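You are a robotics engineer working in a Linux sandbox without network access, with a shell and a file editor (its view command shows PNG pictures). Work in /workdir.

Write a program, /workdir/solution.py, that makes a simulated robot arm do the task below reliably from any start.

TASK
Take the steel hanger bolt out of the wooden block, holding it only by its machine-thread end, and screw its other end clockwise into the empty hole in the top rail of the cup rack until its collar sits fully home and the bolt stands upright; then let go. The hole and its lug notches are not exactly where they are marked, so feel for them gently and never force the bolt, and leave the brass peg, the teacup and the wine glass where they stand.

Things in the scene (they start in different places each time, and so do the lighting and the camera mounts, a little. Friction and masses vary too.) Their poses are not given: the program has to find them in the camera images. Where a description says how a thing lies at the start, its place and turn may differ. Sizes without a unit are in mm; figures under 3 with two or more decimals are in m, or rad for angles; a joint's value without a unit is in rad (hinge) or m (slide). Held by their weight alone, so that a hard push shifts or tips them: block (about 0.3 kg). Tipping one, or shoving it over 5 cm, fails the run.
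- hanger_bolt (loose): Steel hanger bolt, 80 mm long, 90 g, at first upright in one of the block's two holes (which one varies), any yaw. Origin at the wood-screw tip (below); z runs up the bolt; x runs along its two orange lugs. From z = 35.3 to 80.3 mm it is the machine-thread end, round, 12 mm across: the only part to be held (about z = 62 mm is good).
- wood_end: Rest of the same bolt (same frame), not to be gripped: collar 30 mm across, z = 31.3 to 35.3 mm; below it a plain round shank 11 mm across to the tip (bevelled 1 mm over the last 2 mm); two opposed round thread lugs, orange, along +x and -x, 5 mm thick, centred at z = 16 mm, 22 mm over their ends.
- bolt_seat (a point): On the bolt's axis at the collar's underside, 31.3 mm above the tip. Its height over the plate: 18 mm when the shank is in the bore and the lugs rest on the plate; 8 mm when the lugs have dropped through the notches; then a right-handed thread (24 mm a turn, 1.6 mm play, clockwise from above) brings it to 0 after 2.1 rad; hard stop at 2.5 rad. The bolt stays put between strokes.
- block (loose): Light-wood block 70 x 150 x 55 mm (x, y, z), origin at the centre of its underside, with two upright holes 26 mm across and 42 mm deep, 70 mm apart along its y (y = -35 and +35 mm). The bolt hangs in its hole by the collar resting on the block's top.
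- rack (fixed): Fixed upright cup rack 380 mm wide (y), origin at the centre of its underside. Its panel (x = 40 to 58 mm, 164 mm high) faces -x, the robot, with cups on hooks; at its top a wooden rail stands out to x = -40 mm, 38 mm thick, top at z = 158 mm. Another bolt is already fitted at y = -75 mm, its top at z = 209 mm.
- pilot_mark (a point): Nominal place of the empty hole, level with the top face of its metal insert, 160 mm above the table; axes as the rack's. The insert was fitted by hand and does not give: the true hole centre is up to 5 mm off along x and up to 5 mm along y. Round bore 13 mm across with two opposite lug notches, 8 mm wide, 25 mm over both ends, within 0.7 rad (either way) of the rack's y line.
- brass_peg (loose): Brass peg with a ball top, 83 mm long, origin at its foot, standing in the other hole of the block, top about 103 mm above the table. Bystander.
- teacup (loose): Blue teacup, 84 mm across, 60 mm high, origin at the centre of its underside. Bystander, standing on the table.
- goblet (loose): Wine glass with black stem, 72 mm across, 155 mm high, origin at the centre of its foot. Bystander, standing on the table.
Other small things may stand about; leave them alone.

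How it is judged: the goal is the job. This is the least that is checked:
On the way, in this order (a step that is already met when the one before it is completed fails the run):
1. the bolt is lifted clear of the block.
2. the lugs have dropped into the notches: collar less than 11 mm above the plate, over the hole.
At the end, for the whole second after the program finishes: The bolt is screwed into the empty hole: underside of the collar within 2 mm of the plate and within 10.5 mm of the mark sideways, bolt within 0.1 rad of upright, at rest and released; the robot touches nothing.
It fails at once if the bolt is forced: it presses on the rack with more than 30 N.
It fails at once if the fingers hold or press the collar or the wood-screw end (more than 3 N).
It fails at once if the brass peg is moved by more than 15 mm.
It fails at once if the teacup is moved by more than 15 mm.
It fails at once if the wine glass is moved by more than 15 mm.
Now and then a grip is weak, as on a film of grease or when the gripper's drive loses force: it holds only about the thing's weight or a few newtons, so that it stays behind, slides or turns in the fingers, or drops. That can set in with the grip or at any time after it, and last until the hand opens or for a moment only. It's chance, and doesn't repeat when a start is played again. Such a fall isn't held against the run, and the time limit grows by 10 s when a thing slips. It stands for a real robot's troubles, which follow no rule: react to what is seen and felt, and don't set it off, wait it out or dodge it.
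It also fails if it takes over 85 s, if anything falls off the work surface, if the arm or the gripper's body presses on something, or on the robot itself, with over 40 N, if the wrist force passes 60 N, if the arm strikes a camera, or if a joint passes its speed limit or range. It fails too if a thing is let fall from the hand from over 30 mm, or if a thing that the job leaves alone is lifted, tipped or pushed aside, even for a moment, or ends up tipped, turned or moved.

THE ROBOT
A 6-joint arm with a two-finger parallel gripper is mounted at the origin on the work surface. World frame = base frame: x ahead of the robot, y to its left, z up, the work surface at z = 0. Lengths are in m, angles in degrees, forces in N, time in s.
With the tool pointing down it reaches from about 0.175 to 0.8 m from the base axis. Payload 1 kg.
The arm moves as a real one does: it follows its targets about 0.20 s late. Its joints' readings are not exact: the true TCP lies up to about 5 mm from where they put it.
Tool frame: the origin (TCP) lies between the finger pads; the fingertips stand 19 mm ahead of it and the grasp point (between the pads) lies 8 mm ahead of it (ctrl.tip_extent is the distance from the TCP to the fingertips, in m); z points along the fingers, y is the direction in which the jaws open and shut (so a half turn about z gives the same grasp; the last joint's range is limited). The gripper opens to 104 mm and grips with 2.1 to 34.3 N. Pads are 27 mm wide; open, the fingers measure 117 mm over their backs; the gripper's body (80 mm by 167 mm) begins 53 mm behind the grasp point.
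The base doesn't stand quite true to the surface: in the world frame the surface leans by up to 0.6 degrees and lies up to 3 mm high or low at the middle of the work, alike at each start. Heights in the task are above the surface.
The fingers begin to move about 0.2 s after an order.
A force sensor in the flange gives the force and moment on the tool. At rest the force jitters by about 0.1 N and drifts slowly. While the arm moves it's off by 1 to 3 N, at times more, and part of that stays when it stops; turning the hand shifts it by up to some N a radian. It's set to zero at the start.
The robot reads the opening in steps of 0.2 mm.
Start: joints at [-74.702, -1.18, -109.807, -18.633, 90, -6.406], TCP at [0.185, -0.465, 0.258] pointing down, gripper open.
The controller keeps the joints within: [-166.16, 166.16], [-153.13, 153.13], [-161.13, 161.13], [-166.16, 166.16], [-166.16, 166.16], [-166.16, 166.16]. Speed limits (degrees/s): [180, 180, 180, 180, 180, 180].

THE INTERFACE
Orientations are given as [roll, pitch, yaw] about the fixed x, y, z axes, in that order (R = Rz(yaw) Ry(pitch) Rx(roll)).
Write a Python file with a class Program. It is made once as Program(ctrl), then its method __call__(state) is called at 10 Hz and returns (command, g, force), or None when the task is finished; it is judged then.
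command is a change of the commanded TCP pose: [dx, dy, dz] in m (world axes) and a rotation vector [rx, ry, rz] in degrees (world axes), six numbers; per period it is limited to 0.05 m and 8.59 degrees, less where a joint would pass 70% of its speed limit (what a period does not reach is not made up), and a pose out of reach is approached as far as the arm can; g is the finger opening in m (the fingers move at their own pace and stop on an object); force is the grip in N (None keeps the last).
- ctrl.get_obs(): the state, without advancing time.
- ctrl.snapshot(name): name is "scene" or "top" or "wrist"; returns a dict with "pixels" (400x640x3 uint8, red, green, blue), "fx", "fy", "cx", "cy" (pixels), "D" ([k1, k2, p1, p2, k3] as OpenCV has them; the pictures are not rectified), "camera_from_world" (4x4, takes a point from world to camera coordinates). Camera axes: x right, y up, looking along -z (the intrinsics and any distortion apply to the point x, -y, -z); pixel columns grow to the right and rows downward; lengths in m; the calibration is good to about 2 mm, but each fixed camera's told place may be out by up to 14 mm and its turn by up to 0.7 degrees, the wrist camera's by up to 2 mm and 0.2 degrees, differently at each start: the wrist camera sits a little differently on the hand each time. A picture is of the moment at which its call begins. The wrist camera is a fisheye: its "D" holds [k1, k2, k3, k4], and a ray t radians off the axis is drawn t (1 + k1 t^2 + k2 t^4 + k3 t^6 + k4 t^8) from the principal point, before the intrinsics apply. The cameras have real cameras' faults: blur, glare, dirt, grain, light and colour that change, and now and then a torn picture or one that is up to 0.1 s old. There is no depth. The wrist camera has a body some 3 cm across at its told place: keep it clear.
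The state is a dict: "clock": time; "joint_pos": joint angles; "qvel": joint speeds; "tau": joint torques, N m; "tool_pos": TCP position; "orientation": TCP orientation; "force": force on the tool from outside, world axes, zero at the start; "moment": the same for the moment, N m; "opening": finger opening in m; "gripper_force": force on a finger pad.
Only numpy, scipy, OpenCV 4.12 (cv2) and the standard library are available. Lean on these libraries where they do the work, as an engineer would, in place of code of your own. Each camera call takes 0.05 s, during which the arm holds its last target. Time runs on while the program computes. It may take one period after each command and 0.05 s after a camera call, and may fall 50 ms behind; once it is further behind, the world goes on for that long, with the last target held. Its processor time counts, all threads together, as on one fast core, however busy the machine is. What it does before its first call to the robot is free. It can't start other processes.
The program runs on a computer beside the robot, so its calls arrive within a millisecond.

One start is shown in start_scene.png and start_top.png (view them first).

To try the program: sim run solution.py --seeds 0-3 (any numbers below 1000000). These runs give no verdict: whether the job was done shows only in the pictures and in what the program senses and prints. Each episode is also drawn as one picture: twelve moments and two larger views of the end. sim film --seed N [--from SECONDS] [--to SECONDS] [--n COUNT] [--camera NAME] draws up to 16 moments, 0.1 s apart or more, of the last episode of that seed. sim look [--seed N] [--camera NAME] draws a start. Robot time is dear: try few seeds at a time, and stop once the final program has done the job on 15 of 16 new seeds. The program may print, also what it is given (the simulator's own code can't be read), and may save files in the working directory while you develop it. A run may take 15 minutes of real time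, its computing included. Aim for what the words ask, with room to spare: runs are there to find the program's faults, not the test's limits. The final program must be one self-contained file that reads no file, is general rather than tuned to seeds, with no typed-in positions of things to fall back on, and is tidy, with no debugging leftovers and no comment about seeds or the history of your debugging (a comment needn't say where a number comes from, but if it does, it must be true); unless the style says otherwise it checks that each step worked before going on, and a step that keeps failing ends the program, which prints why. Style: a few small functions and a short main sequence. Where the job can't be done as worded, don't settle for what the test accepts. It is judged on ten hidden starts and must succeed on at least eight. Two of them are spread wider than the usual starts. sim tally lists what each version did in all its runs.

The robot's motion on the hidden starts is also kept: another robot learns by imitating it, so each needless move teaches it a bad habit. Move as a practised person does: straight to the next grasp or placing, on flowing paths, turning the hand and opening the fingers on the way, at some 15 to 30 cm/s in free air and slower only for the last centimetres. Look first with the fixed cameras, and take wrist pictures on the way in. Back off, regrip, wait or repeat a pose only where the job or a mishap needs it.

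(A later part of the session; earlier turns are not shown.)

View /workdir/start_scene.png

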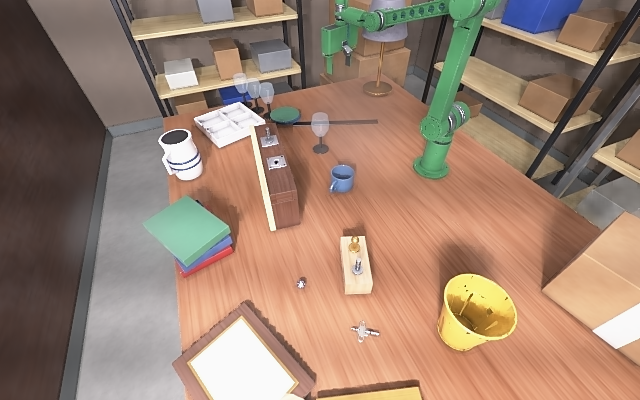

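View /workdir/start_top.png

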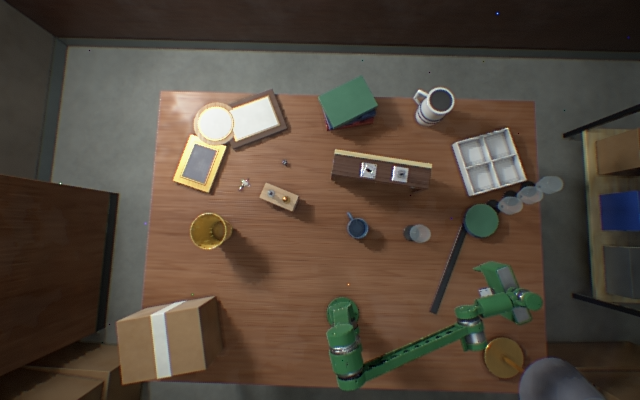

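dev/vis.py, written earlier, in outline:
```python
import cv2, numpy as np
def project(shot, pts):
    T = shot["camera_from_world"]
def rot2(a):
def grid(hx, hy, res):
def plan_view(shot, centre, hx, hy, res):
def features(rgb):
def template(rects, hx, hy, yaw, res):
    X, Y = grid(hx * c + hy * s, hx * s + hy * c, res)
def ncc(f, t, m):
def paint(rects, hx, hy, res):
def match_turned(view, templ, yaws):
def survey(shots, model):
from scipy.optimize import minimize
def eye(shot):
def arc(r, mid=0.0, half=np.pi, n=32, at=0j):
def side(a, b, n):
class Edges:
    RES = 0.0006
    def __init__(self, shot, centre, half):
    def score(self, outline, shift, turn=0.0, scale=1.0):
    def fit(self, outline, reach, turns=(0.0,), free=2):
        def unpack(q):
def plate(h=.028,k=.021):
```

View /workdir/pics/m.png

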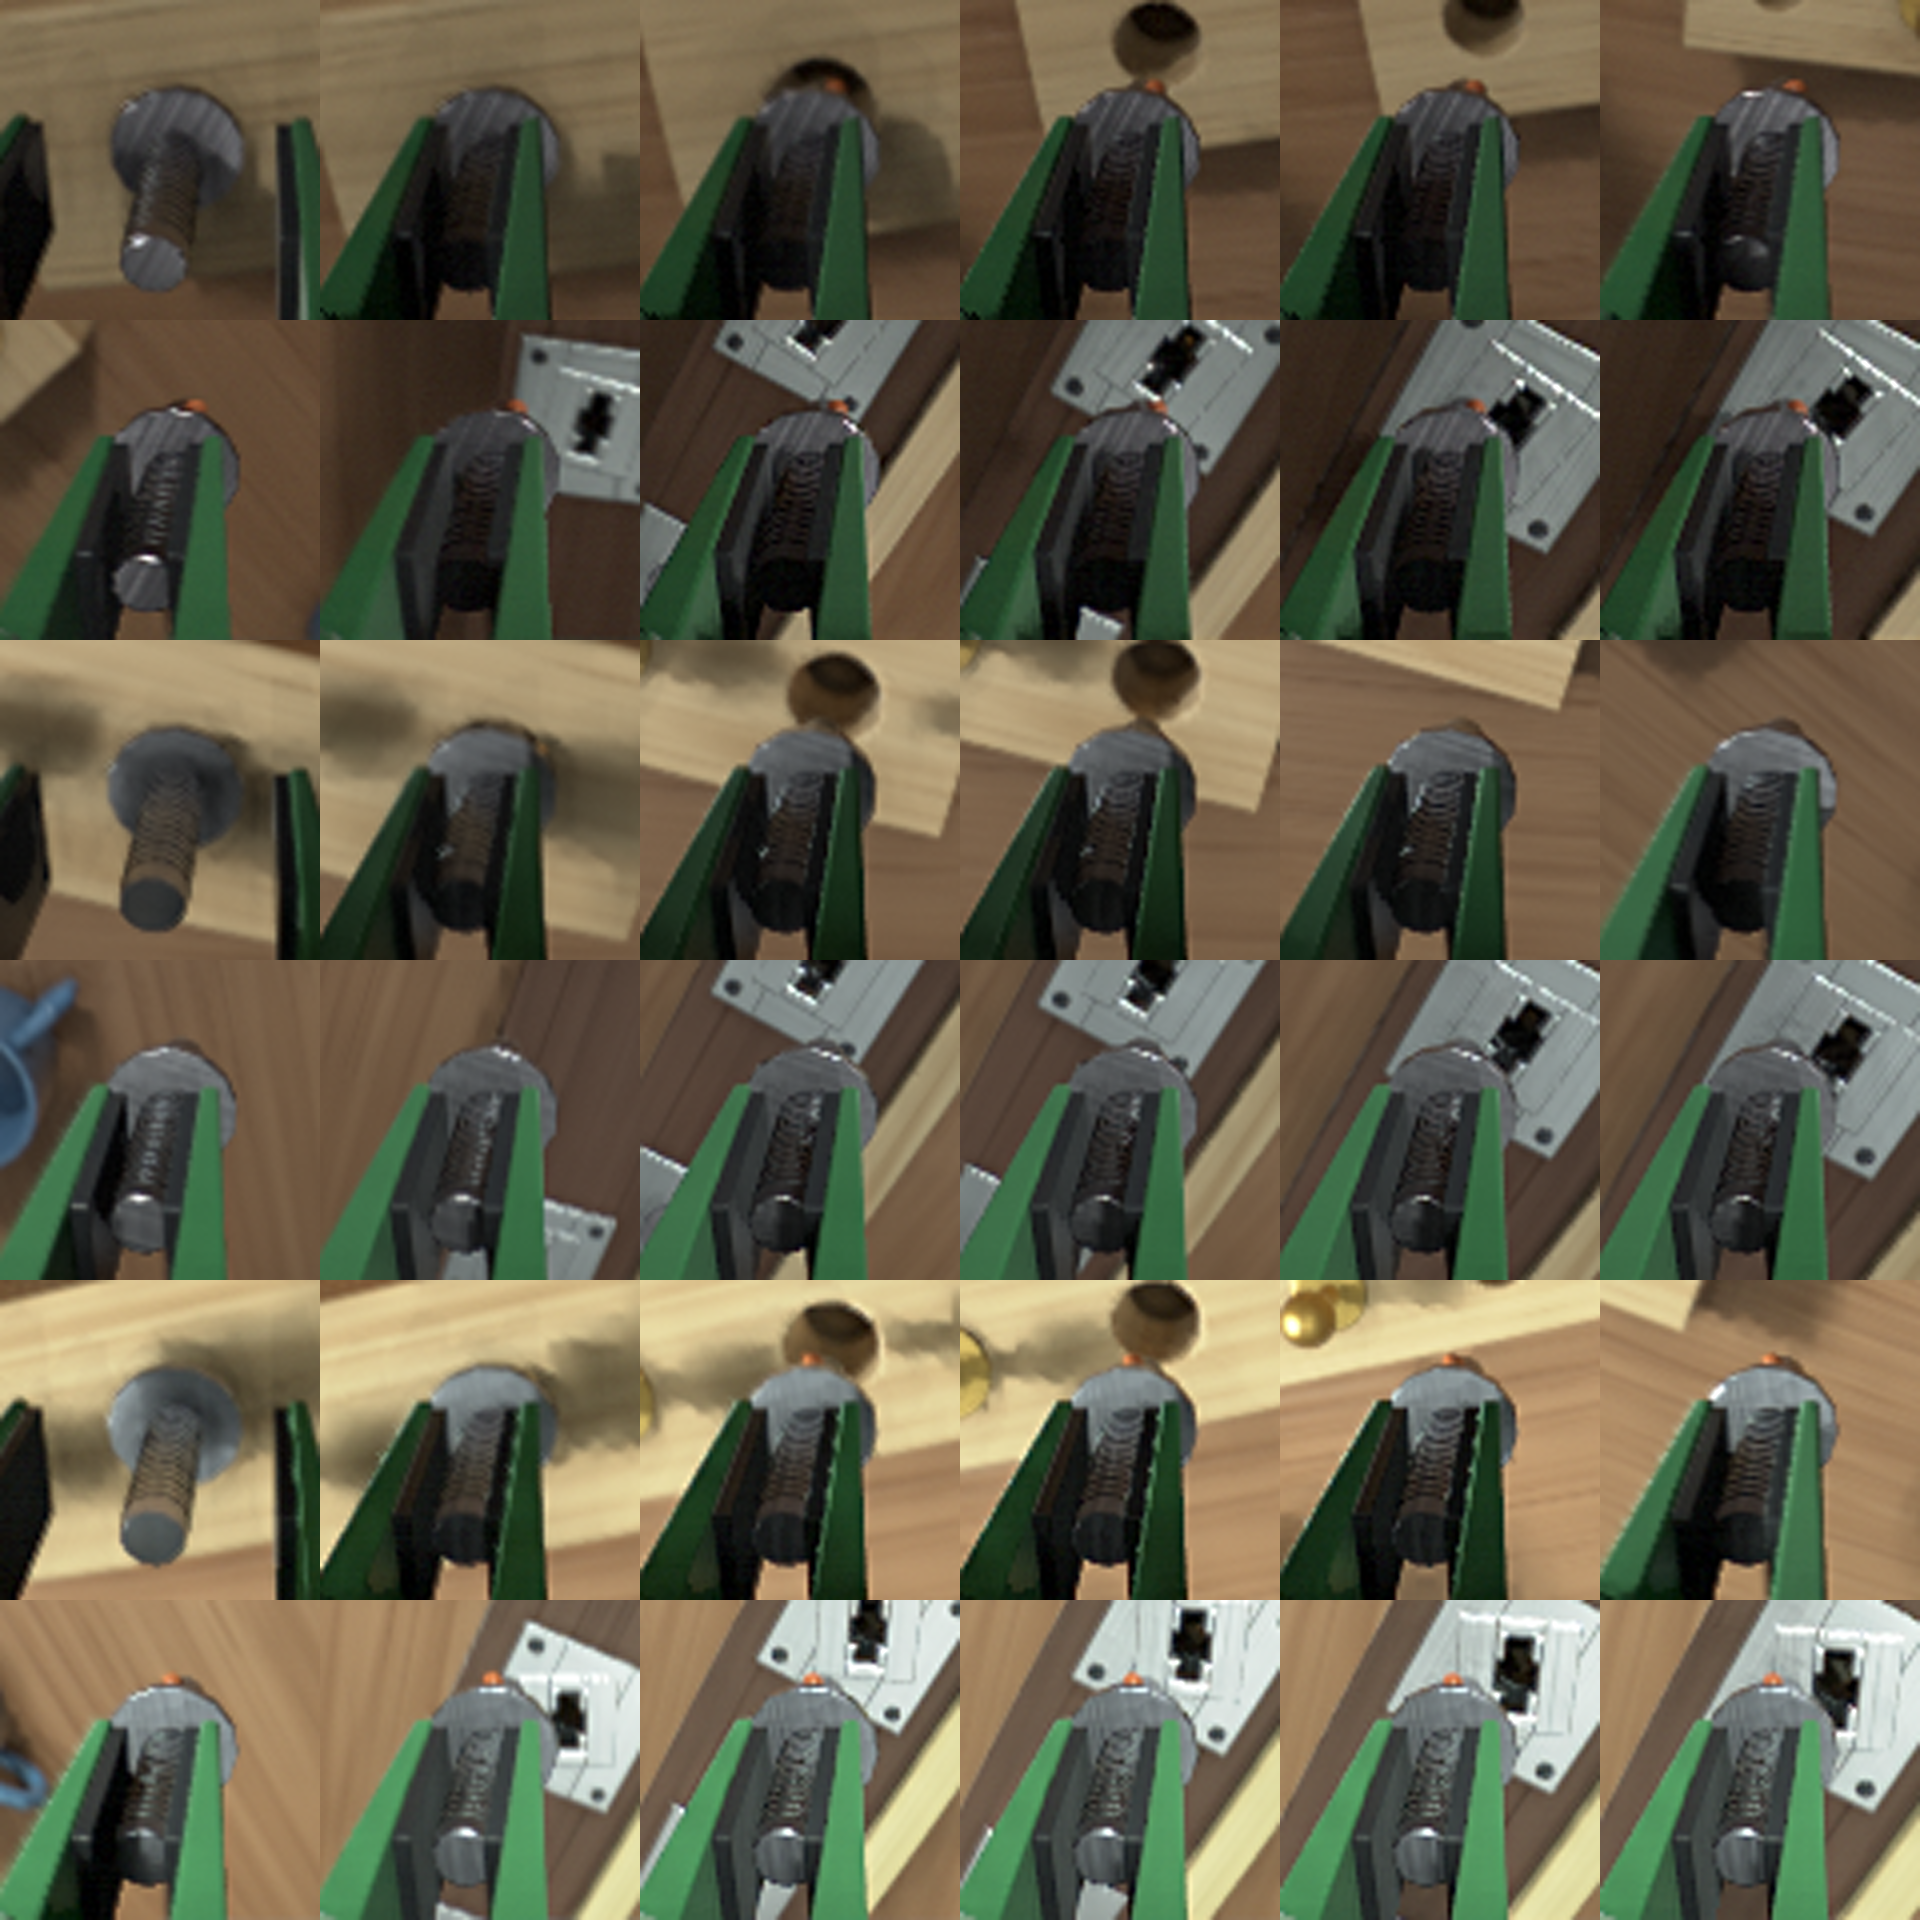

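```bash
cd /workdir; cat > dev/a5.py <<'E'
import pickle,glob,cv2,numpy as np,sys,time
sys.path.insert(0,'dev');from vis import *
from scipy.spatial.transform import Rotation as Rot
np.set_printoptions(precision=4,suppress=True,linewidth=200)
def rect(a,b,n=16): return np.hstack([s*o for s in(1,-1) for o in(side(a-.9j*b,a+.9j*b,2*n),side(-.9*a+1j*b,.9*a+1j*b,n))])
def tri(E,P):
    A=0;b=0
    for e,p in zip(E,P):
        d=(p-e)/np.linalg.norm(p-e);M=np.eye(3)-np.outer(d,d);A=A+M;b=b+M@e
    return np.linalg.solve(A,b)
for f in sorted(glob.glob('data/h*')):
    info,log,shots=pickle.load(open(f,'rb'));b=info['b'];r=info['r']
    g=[l for l in log if l['tag']=='close'][-1]['st']['tool_pos'];print('grasp',g)
    Es=[];Ps=[]
    for i,n,w in shots:
        if n!='wrist':continue
        l=log[i]
        if l['tag']=='' or l['tag']=='close' and l['st']['opening']>.03:
            c=np.array([*g[:2],.059]);E=Edges(w,c,.04);o=bolt_outline(c,E.eye);p=E.fit(o,.006)[0];p3=E.fit(o,.006,free=3)[0];p4=E.fit(o[:,:36],.006,free=3)[0]
            E=Edges(w,np.array([*b[:2],.055]),.11);q,t,sc,*_=E.fit(rect(.035,.075),.02,b[2]+np.radians([-12,-8,-4,0,4,8,12]),free=4)
            print('%.3f'%l['st']['tool_pos'][2],p,p3,p4,q,'%.2f'%sc);Es.append(E.eye);Ps.append(p)
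    print('tri',tri(Es,Ps));Es=[];Ps=[]
    for i,n,w in shots:
        l=log[i]
        if n=='wrist' and l['tag'] in('carry','touch','up') and np.linalg.norm(l['st']['tool_pos'][:2]-info['hole'][:2])<.15:
            E=Edges(w,np.array([*info['hole'][:2],.157]),.05);p,t,sc,*_=E.fit(plate(),.01,r[2]+np.radians([-5,0,5]),free=4)
            print(l['st']['tool_pos'],'%.0f'%l['yaw'],p,'%.2f'%sc);Es.append(E.eye);Ps.append(p)
    print('tri',tri(Es,Ps))
E
python3 dev/a5.py
```

```text
grasp [0.3756 0.3299 0.0943]
0.224 [0.3741 0.3285 0.059 ] [0.3715 0.3323 0.049 ] [0.3713 0.3323 0.0486] [0.3752 0.2942 0.0559] 0.84
0.138 [0.3751 0.3288 0.059 ] [0.3729 0.3296 0.0538] [0.373  0.3299 0.0542] [0.3757 0.2946 0.055 ] 0.77
0.135 [0.3749 0.3289 0.059 ] [0.373  0.3297 0.0545] [0.3734 0.3295 0.0554] [0.3757 0.2945 0.0549] 0.75
0.135 [0.375  0.3289 0.059 ] [0.3731 0.3296 0.0546] [0.3727 0.3298 0.0538] [0.3756 0.2944 0.0547] 0.75
0.126 [0.3751 0.329  0.059 ] [0.3732 0.3297 0.0548] [0.3735 0.3297 0.056 ] [0.3758 0.2944 0.055 ] 0.75
0.106 [0.3755 0.3289 0.059 ] [0.3737 0.3295 0.0554] [0.3739 0.3295 0.0561] [0.3761 0.295  0.0555] 0.59
0.095 [0.3759 0.3286 0.059 ] [0.3736 0.3293 0.0544] [0.3729 0.3299 0.0544] [0.3762 0.295  0.055 ] 0.55
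tri [0.3735 0.3295 0.055 ]
[0.5372 0.1579 0.2961] 92 [0.611  0.0772 0.1632] 0.82
[0.5862 0.1047 0.2955] 113 [0.6118 0.0745 0.1592] 0.65
[0.6184 0.071  0.293 ] 114 [0.6111 0.0733 0.159 ] 0.82
[0.6186 0.07   0.2928] 114 [0.6111 0.0732 0.1584] 0.80
[0.615  0.0697 0.2826] 114 [0.6111 0.0735 0.16  ] 0.79
[0.6067 0.0706 0.2659] 114 [0.6111 0.0736 0.1601] 0.71
[0.5978 0.0728 0.2478] 114 [0.6115 0.0727 0.1564] 0.72
[0.5993 0.0728 0.2262] 114 [0.6116 0.0728 0.1566] 0.70
[0.5976 0.0729 0.2373] 114 [0.611  0.0733 0.1579] 0.68
[0.5977 0.0729 0.2377] 114 [0.6111 0.073  0.1571] 0.69
tri [0.6116 0.0719 0.1542]
grasp [0.4247 0.3482 0.0942]
0.225 [0.4239 0.3477 0.059 ] [0.4216 0.3483 0.0506] [0.4217 0.3484 0.0523] [0.431  0.3814 0.0583] 0.97
0.138 [0.4246 0.3474 0.059 ] [0.4219 0.3478 0.0527] [0.4225 0.348  0.0537] [0.4314 0.3816 0.0568] 0.80
0.134 [0.4246 0.3475 0.059 ] [0.4222 0.3479 0.0532] [0.4229 0.348  0.0555] [0.4316 0.3812 0.0572] 0.77
0.134 [0.4244 0.3476 0.059 ] [0.422  0.3479 0.0534] [0.4228 0.3479 0.055 ] [0.4316 0.3813 0.0572] 0.77
0.133 [0.4248 0.3473 0.059 ] [0.4218 0.3479 0.0528] [0.4216 0.3481 0.0524] [0.4316 0.3815 0.057 ] 0.77
0.116 [0.425  0.3474 0.059 ] [0.4219 0.348  0.0528] [0.4225 0.348  0.0544] [0.4317 0.3812 0.0566] 0.67
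0.094 [0.4251 0.3473 0.059 ] [0.4222 0.3478 0.0539] [0.4222 0.3481 0.054 ] [0.4317 0.3816 0.0561] 0.56
tri [0.4222 0.3479 0.0529]
[ 0.5881 -0.0291  0.2959] 120 [ 0.6267 -0.1345  0.1617] 0.31
[ 0.6163 -0.0963  0.2957] 123 [ 0.6282 -0.1382  0.1588] 0.58
[ 0.636  -0.1382  0.2928] 123 [ 0.6285 -0.1393  0.1596] 0.81
[ 0.6357 -0.1401  0.2928] 123 [ 0.6284 -0.1392  0.1604] 0.80
[ 0.6317 -0.1413  0.2824] 123 [ 0.6284 -0.1392  0.1603] 0.79
[ 0.6235 -0.1417  0.2657] 123 [ 0.6283 -0.1392  0.1596] 0.77
[ 0.615  -0.142   0.2478] 123 [ 0.6286 -0.1397  0.157 ] 0.69
[ 0.6163 -0.1426  0.2244] 123 [ 0.629  -0.1399  0.1564] 0.69
[ 0.6149 -0.1419  0.2353] 123 [ 0.6285 -0.1396  0.158 ] 0.72
[ 0.615  -0.142   0.2357] 123 [ 0.6285 -0.1396  0.1581] 0.72
tri [ 0.6293 -0.1414  0.1524]
grasp [0.501  0.2746 0.0939]
0.225 [0.4996 0.2739 0.059 ] [0.4979 0.2756 0.0478] [0.4978 0.2754 0.0498] [0.498  0.3092 0.0529] 0.83
0.138 [0.5009 0.2736 0.059 ] [0.4972 0.2754 0.0481] [0.4985 0.275  0.052 ] [0.4991 0.3092 0.0532] 0.60
0.134 [0.5013 0.2734 0.059 ] [0.4972 0.2753 0.0484] [0.4987 0.2749 0.0529] [0.4993 0.3092 0.053 ] 0.60
0.134 [0.5012 0.2735 0.059 ] [0.4974 0.2752 0.049 ] [0.4987 0.2749 0.0531] [0.4993 0.3092 0.053 ] 0.60
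0.132 [0.5013 0.2734 0.059 ] [0.4975 0.2751 0.0492] [0.4987 0.2749 0.0531] [0.4994 0.3088 0.0538] 0.58
0.116 [0.5013 0.2736 0.059 ] [0.4974 0.2753 0.0491] [0.499  0.2749 0.0534] [0.4997 0.3091 0.0538] 0.55
0.094 [0.5013 0.2736 0.059 ] [0.4972 0.2755 0.0486] [0.4982 0.2752 0.0516] [0.5001 0.3091 0.0535] 0.49
tri [0.4988 0.2747 0.0527]
[ 0.6191 -0.0136  0.2961] 104 [ 0.6685 -0.1128  0.1578] 0.83
[ 0.6448 -0.0793  0.2958] 108 [ 0.6688 -0.1152  0.1569] 0.64
[ 0.6593 -0.1115  0.2929] 108 [ 0.6689 -0.116   0.1575] 0.80
[ 0.6593 -0.1115  0.2929] 108 [ 0.669  -0.1162  0.1561] 0.82
[ 0.6597 -0.1139  0.2915] 108 [ 0.669  -0.1162  0.1566] 0.81
[ 0.6579 -0.1147  0.2735] 108 [ 0.6689 -0.116   0.1574] 0.76
[ 0.6564 -0.1152  0.2555] 108 [ 0.6691 -0.1164  0.1556] 0.72
[ 0.6559 -0.1153  0.2478] 108 [ 0.6692 -0.1164  0.1552] 0.71
[ 0.6571 -0.1158  0.2253] 108 [ 0.6695 -0.1167  0.1545] 0.70
[ 0.6557 -0.1153  0.2363] 108 [ 0.6692 -0.1165  0.1549] 0.71
[ 0.6558 -0.1154  0.2367] 108 [ 0.6693 -0.1166  0.1547] 0.71
tri [ 0.6696 -0.1187  0.1491]
```

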